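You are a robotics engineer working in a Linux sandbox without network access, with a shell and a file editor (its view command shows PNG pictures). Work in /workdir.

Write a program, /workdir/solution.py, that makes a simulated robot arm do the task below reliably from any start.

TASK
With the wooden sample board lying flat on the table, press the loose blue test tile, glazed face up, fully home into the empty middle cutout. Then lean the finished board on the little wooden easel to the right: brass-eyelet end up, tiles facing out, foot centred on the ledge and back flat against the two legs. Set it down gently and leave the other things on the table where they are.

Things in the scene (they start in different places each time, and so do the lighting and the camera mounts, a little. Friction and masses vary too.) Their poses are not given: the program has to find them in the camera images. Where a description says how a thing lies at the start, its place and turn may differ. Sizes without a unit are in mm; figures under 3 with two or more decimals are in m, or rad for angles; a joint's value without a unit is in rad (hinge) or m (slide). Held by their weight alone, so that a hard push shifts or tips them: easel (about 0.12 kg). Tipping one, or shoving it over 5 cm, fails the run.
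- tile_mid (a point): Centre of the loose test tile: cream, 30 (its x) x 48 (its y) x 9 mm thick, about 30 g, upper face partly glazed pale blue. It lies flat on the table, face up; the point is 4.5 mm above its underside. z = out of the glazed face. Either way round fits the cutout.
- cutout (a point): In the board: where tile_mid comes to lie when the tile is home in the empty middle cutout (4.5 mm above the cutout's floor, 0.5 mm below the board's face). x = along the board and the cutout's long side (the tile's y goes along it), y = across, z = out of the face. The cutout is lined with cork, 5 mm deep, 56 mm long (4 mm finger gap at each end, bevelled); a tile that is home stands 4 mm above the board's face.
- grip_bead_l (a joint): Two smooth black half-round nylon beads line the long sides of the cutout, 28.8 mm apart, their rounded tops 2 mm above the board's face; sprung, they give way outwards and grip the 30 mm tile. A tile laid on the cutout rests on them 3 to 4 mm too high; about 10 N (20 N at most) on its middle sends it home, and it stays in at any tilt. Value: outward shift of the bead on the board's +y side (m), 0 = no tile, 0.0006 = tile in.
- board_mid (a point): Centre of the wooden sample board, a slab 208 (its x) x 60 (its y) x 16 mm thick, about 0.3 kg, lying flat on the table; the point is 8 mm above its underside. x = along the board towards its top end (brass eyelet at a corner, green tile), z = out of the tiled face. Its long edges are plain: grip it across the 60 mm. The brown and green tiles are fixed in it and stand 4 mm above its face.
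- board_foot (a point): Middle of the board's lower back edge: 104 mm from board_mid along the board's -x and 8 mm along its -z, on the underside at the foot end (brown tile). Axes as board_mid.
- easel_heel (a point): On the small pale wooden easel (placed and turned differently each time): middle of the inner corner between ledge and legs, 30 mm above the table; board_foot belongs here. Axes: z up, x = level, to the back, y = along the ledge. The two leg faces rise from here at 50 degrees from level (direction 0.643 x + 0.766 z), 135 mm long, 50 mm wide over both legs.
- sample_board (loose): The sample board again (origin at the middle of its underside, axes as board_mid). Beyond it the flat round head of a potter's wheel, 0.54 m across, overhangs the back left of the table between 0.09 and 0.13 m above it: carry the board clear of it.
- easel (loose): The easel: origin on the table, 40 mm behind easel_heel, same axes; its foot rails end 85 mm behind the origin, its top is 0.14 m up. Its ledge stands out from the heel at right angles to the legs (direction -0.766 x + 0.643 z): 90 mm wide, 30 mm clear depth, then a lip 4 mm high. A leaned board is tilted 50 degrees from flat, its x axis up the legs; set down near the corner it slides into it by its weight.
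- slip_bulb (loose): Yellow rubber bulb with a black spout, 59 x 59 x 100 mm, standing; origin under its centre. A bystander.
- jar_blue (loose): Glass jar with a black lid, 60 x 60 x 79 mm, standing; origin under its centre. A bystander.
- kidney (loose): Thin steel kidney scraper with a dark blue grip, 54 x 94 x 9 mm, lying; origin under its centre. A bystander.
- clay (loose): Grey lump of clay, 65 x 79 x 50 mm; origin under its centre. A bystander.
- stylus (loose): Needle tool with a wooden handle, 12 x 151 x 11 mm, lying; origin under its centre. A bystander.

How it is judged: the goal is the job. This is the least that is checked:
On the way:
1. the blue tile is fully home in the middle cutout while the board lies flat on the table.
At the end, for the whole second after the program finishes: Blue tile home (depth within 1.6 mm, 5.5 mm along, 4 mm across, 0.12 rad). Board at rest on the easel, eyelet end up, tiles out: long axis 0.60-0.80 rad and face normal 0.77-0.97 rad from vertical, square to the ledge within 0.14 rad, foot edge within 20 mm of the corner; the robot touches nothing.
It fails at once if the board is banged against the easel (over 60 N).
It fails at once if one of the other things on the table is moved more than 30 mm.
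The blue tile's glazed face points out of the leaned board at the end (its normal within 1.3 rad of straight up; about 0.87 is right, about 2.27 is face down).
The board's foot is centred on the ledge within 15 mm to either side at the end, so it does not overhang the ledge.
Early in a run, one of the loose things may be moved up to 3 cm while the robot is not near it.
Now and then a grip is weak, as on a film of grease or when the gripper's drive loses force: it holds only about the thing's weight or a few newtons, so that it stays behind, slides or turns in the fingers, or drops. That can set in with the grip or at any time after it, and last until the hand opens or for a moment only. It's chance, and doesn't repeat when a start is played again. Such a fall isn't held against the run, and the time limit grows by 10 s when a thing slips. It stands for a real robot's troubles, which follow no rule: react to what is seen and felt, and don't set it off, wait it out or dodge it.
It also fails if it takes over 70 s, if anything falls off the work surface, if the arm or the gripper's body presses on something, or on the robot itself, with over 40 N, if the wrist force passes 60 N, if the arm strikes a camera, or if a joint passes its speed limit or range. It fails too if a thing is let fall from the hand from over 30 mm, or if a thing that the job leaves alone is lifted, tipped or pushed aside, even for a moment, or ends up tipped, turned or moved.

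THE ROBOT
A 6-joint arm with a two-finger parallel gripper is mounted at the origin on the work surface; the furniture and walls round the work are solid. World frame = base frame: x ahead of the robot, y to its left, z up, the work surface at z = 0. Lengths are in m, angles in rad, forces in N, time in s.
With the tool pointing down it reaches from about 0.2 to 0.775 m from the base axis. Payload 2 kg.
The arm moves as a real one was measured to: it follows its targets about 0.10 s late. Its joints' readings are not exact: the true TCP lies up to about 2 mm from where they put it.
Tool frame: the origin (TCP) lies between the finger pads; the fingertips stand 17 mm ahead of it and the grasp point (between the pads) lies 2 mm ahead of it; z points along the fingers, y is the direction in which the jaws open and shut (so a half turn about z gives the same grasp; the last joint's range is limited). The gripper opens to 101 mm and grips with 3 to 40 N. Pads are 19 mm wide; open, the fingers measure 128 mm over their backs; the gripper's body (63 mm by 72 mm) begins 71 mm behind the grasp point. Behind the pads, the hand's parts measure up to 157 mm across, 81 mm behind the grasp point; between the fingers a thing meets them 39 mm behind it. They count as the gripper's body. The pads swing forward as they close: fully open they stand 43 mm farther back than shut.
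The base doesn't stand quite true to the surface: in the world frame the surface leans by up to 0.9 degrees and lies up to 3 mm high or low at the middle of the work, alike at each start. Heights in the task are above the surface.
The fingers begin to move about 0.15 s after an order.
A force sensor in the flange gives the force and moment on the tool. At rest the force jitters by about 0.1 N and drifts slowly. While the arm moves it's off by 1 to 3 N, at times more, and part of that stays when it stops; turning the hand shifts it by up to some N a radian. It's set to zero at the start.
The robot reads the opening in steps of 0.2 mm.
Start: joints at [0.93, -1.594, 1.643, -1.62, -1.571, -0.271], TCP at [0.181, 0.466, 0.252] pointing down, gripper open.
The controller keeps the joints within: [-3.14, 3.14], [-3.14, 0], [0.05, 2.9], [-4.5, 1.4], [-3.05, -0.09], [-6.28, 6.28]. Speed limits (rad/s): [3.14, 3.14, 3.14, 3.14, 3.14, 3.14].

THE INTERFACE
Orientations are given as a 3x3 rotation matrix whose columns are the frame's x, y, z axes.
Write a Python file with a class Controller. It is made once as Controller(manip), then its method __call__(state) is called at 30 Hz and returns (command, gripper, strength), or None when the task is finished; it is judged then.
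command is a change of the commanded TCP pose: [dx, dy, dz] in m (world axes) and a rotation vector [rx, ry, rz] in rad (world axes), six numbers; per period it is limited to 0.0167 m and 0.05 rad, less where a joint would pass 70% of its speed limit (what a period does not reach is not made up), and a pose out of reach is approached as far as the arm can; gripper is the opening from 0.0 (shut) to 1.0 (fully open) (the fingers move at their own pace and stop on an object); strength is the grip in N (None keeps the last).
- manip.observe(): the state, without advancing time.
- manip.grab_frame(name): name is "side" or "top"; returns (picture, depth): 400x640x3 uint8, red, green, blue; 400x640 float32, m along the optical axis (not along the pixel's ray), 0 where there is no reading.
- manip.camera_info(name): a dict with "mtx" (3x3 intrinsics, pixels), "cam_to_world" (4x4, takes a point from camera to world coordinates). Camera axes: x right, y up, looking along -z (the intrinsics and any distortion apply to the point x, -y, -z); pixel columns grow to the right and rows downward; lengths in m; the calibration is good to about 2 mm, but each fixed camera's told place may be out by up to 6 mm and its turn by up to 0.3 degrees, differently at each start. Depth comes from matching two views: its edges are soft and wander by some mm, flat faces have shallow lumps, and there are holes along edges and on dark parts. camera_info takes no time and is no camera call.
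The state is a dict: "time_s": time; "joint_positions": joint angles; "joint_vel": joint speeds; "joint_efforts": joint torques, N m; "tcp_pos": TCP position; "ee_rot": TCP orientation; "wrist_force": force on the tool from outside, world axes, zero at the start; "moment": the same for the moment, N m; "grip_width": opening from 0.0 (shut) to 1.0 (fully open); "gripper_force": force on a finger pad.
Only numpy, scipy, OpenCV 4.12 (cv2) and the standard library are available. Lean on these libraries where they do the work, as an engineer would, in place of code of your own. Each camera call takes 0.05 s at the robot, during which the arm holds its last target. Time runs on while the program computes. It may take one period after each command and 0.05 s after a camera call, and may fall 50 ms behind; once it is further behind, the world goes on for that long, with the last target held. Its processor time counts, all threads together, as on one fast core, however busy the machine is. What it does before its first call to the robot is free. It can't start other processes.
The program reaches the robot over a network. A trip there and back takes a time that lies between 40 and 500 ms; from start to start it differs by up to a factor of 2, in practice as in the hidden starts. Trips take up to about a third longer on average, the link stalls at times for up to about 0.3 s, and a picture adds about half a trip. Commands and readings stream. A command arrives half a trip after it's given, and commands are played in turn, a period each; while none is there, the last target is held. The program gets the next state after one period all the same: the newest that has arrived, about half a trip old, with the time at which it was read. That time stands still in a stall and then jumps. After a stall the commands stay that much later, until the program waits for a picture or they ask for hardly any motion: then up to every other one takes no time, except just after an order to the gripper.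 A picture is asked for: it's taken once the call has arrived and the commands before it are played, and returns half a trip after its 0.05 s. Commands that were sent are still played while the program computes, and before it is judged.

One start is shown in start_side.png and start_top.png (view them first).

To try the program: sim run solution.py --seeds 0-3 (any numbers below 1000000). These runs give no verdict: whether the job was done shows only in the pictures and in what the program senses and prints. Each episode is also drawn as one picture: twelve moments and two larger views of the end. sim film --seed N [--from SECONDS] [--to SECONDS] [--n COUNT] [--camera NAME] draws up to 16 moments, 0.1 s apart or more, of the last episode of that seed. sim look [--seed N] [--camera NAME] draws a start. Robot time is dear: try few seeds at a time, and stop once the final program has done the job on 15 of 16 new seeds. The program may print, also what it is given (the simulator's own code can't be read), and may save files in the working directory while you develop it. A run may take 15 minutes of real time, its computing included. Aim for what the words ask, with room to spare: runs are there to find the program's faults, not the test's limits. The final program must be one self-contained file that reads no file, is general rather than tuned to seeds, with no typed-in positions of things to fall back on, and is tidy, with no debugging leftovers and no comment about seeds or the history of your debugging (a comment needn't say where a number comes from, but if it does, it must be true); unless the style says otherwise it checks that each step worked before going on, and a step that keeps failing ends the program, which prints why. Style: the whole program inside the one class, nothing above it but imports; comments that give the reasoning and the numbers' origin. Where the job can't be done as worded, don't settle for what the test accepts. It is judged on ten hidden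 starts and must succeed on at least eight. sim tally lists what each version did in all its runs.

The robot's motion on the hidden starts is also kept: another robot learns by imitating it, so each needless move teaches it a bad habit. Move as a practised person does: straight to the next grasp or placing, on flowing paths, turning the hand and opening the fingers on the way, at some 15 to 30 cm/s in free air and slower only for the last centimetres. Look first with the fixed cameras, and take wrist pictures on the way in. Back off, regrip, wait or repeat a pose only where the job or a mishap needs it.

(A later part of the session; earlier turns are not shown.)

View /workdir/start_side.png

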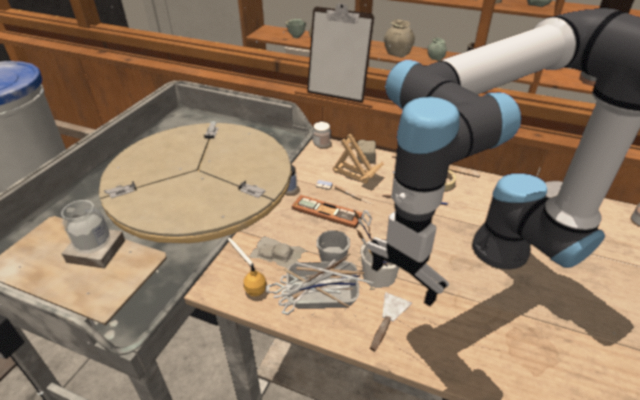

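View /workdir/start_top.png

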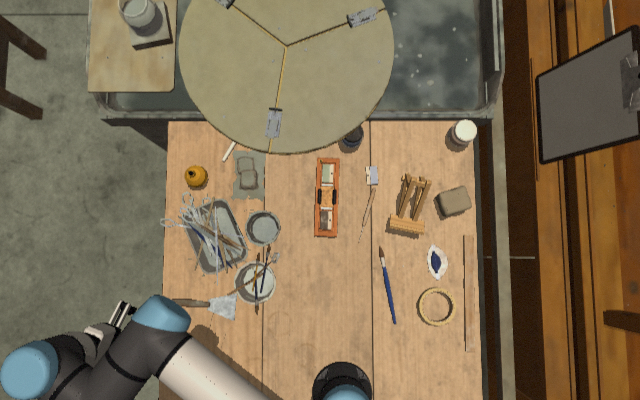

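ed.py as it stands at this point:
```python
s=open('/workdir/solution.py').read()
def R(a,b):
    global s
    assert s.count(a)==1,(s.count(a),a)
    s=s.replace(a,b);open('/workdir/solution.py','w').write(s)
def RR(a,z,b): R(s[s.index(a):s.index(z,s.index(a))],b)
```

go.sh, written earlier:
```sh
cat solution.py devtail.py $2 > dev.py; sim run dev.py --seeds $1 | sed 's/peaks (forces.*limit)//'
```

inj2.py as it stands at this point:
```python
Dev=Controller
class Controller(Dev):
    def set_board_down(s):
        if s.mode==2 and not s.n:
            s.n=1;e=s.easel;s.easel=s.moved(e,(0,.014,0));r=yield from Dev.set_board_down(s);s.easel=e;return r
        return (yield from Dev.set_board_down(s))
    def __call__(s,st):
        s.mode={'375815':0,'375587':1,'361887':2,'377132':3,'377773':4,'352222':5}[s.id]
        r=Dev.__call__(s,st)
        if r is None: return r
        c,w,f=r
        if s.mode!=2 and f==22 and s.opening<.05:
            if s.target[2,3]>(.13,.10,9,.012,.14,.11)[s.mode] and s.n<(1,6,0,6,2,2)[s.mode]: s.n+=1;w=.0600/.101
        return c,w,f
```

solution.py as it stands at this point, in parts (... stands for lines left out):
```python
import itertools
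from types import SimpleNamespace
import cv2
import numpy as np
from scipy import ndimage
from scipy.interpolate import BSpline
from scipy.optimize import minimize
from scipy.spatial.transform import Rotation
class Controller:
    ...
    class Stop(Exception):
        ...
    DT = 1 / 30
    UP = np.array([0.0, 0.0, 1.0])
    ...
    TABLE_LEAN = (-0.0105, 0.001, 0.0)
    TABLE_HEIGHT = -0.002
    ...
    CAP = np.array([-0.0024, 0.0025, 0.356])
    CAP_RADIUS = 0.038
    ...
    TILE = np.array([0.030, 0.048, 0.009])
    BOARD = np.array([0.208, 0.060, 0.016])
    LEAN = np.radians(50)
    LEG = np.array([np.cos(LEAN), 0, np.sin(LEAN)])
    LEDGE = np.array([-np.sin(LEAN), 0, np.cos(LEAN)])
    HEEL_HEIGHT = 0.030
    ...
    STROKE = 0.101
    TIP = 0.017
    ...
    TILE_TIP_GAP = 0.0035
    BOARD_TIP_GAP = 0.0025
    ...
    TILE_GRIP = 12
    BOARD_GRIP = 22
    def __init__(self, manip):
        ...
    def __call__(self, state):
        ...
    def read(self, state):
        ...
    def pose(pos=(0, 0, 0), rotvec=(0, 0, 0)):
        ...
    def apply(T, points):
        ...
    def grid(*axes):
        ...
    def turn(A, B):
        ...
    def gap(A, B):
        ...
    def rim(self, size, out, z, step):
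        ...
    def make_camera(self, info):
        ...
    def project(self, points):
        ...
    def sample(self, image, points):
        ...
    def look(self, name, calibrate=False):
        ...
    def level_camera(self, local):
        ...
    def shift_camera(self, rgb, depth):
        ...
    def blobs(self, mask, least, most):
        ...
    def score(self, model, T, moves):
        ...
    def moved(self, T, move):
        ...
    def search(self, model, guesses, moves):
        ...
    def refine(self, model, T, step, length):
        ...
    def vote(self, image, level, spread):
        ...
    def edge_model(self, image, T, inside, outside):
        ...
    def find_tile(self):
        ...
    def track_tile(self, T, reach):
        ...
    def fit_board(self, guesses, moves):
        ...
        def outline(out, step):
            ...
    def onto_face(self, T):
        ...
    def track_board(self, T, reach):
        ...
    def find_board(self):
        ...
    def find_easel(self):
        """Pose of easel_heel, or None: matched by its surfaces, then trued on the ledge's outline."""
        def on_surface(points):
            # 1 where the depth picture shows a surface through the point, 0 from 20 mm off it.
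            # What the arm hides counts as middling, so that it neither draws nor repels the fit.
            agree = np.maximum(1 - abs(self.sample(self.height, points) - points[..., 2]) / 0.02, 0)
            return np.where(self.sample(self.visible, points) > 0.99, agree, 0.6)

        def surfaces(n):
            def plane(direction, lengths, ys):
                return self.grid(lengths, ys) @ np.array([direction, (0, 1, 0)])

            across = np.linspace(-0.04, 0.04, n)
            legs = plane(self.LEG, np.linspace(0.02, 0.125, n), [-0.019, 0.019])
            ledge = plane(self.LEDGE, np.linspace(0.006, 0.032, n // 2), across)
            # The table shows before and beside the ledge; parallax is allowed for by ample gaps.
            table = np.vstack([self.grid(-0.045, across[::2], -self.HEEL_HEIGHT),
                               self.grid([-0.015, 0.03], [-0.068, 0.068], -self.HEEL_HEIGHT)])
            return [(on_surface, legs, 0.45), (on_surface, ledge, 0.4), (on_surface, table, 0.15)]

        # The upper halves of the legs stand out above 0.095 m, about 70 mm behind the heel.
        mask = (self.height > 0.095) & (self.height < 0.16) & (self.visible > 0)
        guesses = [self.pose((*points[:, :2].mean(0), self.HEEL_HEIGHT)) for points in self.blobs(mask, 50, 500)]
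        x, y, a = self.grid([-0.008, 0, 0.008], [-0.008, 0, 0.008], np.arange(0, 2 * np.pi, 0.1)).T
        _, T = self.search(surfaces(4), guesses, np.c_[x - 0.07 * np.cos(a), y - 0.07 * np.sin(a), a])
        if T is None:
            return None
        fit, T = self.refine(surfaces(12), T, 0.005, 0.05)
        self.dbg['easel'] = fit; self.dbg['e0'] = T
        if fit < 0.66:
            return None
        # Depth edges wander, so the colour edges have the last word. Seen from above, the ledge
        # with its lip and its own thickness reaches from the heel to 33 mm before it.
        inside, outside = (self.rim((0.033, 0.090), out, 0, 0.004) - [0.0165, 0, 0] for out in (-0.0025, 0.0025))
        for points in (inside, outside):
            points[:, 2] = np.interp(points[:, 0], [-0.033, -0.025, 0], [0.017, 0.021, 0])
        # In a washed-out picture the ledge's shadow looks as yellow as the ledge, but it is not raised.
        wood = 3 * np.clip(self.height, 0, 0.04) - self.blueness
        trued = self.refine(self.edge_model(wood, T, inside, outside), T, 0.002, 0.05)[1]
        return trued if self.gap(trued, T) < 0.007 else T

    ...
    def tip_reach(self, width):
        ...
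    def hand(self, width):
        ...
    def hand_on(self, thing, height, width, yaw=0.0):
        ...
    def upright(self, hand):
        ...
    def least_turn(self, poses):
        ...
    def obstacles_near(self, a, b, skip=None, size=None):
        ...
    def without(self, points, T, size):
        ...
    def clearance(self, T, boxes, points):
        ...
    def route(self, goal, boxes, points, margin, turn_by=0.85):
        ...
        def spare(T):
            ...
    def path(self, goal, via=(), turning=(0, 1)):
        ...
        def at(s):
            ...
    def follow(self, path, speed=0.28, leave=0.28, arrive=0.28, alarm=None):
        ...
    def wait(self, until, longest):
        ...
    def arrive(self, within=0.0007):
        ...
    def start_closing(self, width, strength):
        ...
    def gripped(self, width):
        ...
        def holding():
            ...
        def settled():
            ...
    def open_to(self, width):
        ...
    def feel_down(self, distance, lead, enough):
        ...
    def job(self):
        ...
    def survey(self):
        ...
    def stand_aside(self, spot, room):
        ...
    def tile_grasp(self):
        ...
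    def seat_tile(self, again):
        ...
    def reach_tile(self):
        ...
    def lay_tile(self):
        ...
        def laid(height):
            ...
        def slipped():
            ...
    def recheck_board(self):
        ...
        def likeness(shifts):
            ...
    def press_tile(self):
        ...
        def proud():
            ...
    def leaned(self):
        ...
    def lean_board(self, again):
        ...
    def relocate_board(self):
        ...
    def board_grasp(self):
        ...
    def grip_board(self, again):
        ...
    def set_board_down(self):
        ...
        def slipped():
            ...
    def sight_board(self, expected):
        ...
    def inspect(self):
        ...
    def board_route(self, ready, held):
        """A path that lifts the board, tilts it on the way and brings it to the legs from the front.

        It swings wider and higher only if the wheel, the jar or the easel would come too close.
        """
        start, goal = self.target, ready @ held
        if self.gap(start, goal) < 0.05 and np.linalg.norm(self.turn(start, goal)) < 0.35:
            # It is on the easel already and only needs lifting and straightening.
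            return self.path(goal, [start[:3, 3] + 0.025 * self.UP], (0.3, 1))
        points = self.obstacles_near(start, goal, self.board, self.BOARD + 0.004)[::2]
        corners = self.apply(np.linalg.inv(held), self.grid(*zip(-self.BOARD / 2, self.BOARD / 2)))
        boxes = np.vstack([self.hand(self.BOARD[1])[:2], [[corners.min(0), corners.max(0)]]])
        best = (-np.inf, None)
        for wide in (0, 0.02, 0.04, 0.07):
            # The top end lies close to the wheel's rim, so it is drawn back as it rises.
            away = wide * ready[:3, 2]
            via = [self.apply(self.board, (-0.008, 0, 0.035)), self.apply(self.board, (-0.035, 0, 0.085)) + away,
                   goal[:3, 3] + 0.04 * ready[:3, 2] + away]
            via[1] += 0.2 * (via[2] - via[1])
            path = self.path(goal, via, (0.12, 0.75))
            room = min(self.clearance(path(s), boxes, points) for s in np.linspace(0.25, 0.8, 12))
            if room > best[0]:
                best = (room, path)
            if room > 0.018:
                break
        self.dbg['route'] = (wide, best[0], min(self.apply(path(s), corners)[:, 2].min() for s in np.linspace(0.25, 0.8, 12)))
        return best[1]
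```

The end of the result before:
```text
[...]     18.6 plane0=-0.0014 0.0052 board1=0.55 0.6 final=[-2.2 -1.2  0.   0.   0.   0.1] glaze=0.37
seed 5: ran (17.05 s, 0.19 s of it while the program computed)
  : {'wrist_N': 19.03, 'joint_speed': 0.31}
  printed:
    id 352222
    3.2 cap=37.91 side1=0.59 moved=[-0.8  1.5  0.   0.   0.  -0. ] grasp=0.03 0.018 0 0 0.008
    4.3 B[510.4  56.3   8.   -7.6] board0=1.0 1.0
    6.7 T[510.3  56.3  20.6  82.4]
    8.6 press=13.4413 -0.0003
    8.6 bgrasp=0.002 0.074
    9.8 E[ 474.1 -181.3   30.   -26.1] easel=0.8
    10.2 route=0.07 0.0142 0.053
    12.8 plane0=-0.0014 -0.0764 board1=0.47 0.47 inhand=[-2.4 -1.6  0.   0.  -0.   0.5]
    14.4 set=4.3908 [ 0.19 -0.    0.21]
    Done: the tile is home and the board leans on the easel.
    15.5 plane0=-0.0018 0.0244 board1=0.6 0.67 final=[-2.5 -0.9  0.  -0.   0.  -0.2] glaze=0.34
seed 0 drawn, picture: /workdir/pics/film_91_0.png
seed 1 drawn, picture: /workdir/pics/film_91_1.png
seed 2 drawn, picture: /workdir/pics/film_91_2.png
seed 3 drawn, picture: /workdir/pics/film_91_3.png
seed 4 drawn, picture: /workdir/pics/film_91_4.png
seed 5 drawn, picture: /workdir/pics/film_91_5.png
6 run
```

```bash
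cd /workdir; python3 - <<'E'
from ed import R,RR
R("""        fit, T = self.refine(surfaces(12), T, 0.005, 0.05)
""","""        model = surfaces(12)
        fit, T = self.refine(model, T, 0.005, 0.05)
        legs_in_sight = self.sample(self.visible, self.apply(T, model[0][1])).mean()
""")
R("if fit < 0.66:","if fit < 0.64 or legs_in_sight < 0.7:")
R("""            if room > best[0]:
                best = (room, path)
            if room > 0.018:""","""            # A wider swing has to buy some room to be worth it.
            if room - 0.08 * wide > best[0]:
                best = (room - 0.08 * wide, path)
            if room > 0.015:""")
E
sed -i 's/w=.0600/w=.0607/; s/(1,6,0,6,2,2)/(2,8,0,6,3,3)/' inj2.py; for s in 0-1 3-5; do sh go.sh $s inj2.py | cut -c1-170 | grep -v -e rB= -e side1 -e side2 -e press= -e ' T\['; done
```

```text
seed 0: ran (29.24 s, 0.43 s of it while the program computed)
  : {'wrist_N': 54.58, 'joint_speed': 0.62}
  printed:
    id 375815
    4.4 B[482.7  37.2   8.  -16.8] board0=0.99 1.0
    9.1 bgrasp=0.002 0.074
    10.3 E[ 553.9 -149.3   30.   -13.6] easel=0.83
    10.7 route=0 0.0256 0.0407
    13.4 s: the board slipped out of the fingers
    14.7 B[584.7 -56.    8.  156.9] E[ 592.2 -180.3   30.   -24.1] cap=38.44 board1=0.6 1.0 easel=0.85 bgrasp=-0.0035 0.074
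    16.8 E[ 592.2 -181.6   30.   -25.7] easel=0.87
    17.1 route=0.07 -0.0078 0.0566
    20.5 plane0=0.0042 -0.0179 board1=0.28 0.47 inhand=[-0.6 -3.2 -0.   0.   0.   1. ]
    22.3 set=2.6953 [ 0.35 17.67  0.  ]
    23.4 s: the board does not stand square in the easel's corner
    23.3 plane0=-0.0122 0.0444 board1=0.37 0.6 final=[ -3.7  16.4 -12.2   0.   -0.    2.7]
    25.8 cap=38.13 board1=0.51 1.0 board2=0.14 1.0 board3=0.51 1.0 board4=0.14 1.0 board5=0.51 1.0 board6=0.13 1.0
    Stopped: cannot see the board lying face up
    27.7 cap=38.3 board1=0.5 1.0 board2=0.14 1.0 board3=0.5 1.0 board4=0.14 1.0 board5=0.5 1.0 board6=0.14 1.0
seed 1: ran (25.47 s, 0.22 s of it while the program computed)
  : {'wrist_N': 21.55, 'joint_speed': 0.57}
  printed:
    id 375587
    4.6 B[490.   37.3   8.   15.4] board0=1.0 1.0
    9.8 bgrasp=0.002 0.074
    11.1 E[ 571.5 -149.4   30.   -17.9] easel=0.89
    11.4 route=0 0.0221 0.0402
    14.0 s: the board slipped out of the fingers
    15.3 B[514.6 -34.5  13.2 -17.1] E[ 570.9 -150.1   30.   -18.2] cap=38.48 board1=0.98 1.0 easel=0.83 bgrasp=0.002 0.074
    17.3 E[ 570.7 -149.5   30.   -17.7] easel=0.87
    17.7 route=0.04 0.0124 0.0422
    20.1 s: the board has shifted in the fingers
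    19.9 plane0=-0.0062 0.004 board1=0.47 0.47 inhand=[-6.7 -1.3 -6.2  0.  -0.   0.1]
    22.8 set=2.5839 [-2.51  0.03 -1.93]
    Done: the tile is home and the board leans on the easel.
    23.9 plane0=-0.0019 0.0581 board1=0.58 0.6 final=[-1.7  0.4  0.   0.   0.  -0.1] glaze=0.41
seed 0 drawn, picture: /workdir/pics/film_93_0.png
seed 1 drawn, picture: /workdir/pics/film_93_1.png
2 run
seed 3: ran (23.57 s, 0.21 s of it while the program computed)
  : {'wrist_N': 20.23, 'joint_speed': 0.35}
  printed:
    id 377132
    4.7 B[489.4  95.1   8.    2.9] board0=1.0 1.0
    9.7 bgrasp=0.002 0.074
    11.0 E[ 554.4 -191.7   30.   -22.7] easel=0.82
    11.3 route=0.02 0.0148 0.0439
    13.1 s: the board slipped out of the fingers
    14.3 B[485.3  94.7   8.    3. ] E[ 552.7 -190.    30.   -22.6] cap=39.32 board1=0.99 1.0 easel=0.84 bgrasp=0.002 0.074
    16.3 E[ 552.6 -190.1   30.   -23. ] easel=0.86
    16.6 route=0.02 0.0167 0.0439
    19.2 plane0=-0.0001 0.0177 board1=0.47 0.47 inhand=[-2.1  0.8 -0.  -0.   0.  -0.2]
    21.0 set=4.3824 [-0.52  0.01 -0.36]
    Done: the tile is home and the board leans on the easel.
    22.0 plane0=-0.0017 0.0321 board1=0.57 0.6 final=[-1.5  1.2  0.   0.   0.  -0.2] glaze=0.4
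seed 4: ran (38.08 s, 0.32 s of it while the program computed)
  : {'wrist_N': 51.8, 'joint_speed': 0.55}
  printed:
    id 377773
    4.8 B[498.8  47.3   8.  -14.8] board0=1.0 1.0
    11.4 bgrasp=0.002 0.074
    12.7 E[ 567.6 -214.8   30.   -23. ] easel=0.89
    13.0 route=0.02 0.0144 0.0442
    14.6 WEAK 0.0
    15.9 s: the board slipped out of the fingers
    17.2 B[ 516.6 -160.4    8.   -29.6] E[ 557.5 -276.4   30.    21.7] cap=39.15 board1=0.28 0.87 board2=0.14 1.0 board3=0.49 0.9 easel=0.87 bgrasp=0.0001 0.074
    19.1 E[ 557.6 -277.2   30.    21.8] easel=0.78
    22.7 s: the fingers did not get a firm hold of the board
    24.1 B[ 516.8 -164.1    8.   -28.8] E[ 556.7 -277.9   30.    21. ] cap=39.02 board1=0.36 1.0 board2=0.13 1.0 board3=0.58 1.0 easel=0.88 bgrasp=0.001 0.074
    26.1 E[ 555.4 -278.    30.    22.6] easel=0.77
    29.7 s: the fingers did not get a firm hold of the board
    31.0 B[ 517.1 -168.1    8.   -28.1] E[ 557.1 -281.5   30.    22. ] cap=39.02 board1=0.37 1.0 board2=0.14 1.0 board3=0.58 1.0 easel=0.86 bgrasp=-0.0012 0.074
    33.1 easel=0.74
    36.7 s: the fingers did not get a firm hold of the board
    Stopped: four tries failed; in the last, the fingers did not get a firm hold of the board
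seed 5: ran (23.42 s, 0.28 s of it while the program computed)
  : {'wrist_N': 19.42, 'joint_speed': 0.45}
  printed:
    id 352222
    4.3 B[510.4  56.2   8.   -7.6] board0=1.0 1.0
    8.6 bgrasp=0.002 0.074
    9.8 E[ 472.6 -180.5   30.   -23.6] easel=0.79
    10.2 route=0.07 0.0084 0.0531
    12.5 s: the board slipped out of the fingers
    13.7 B[461.8 -12.2   8.  -27.2] E[ 471.5 -181.    30.   -25.1] cap=38.89 board1=0.99 1.0 easel=0.82 bgrasp=0.002 0.074
    15.7 E[ 471.1 -181.1   30.   -24.6] easel=0.8
    16.1 route=0 0.0205 0.0407
    18.3 s: the board has shifted in the fingers
    18.1 plane0=-0.0006 -0.042 board1=0.46 0.47 inhand=[-3.5 -2.7  0.  -0.   0.   0.5]
    20.9 set=3.1667 [-2.03  0.02 -1.59]
    Done: the tile is home and the board leans on the easel.
    21.9 plane0=-0.0017 0.009 board1=0.62 0.67 final=[-0.7  1.1  0.   0.  -0.  -0.4] glaze=0.35
seed 3 drawn, picture: /workdir/pics/film_96_3.png
seed 4 drawn, picture: /workdir/pics/film_96_4.png
seed 5 drawn, picture: /workdir/pics/film_96_5.png
3 run
```

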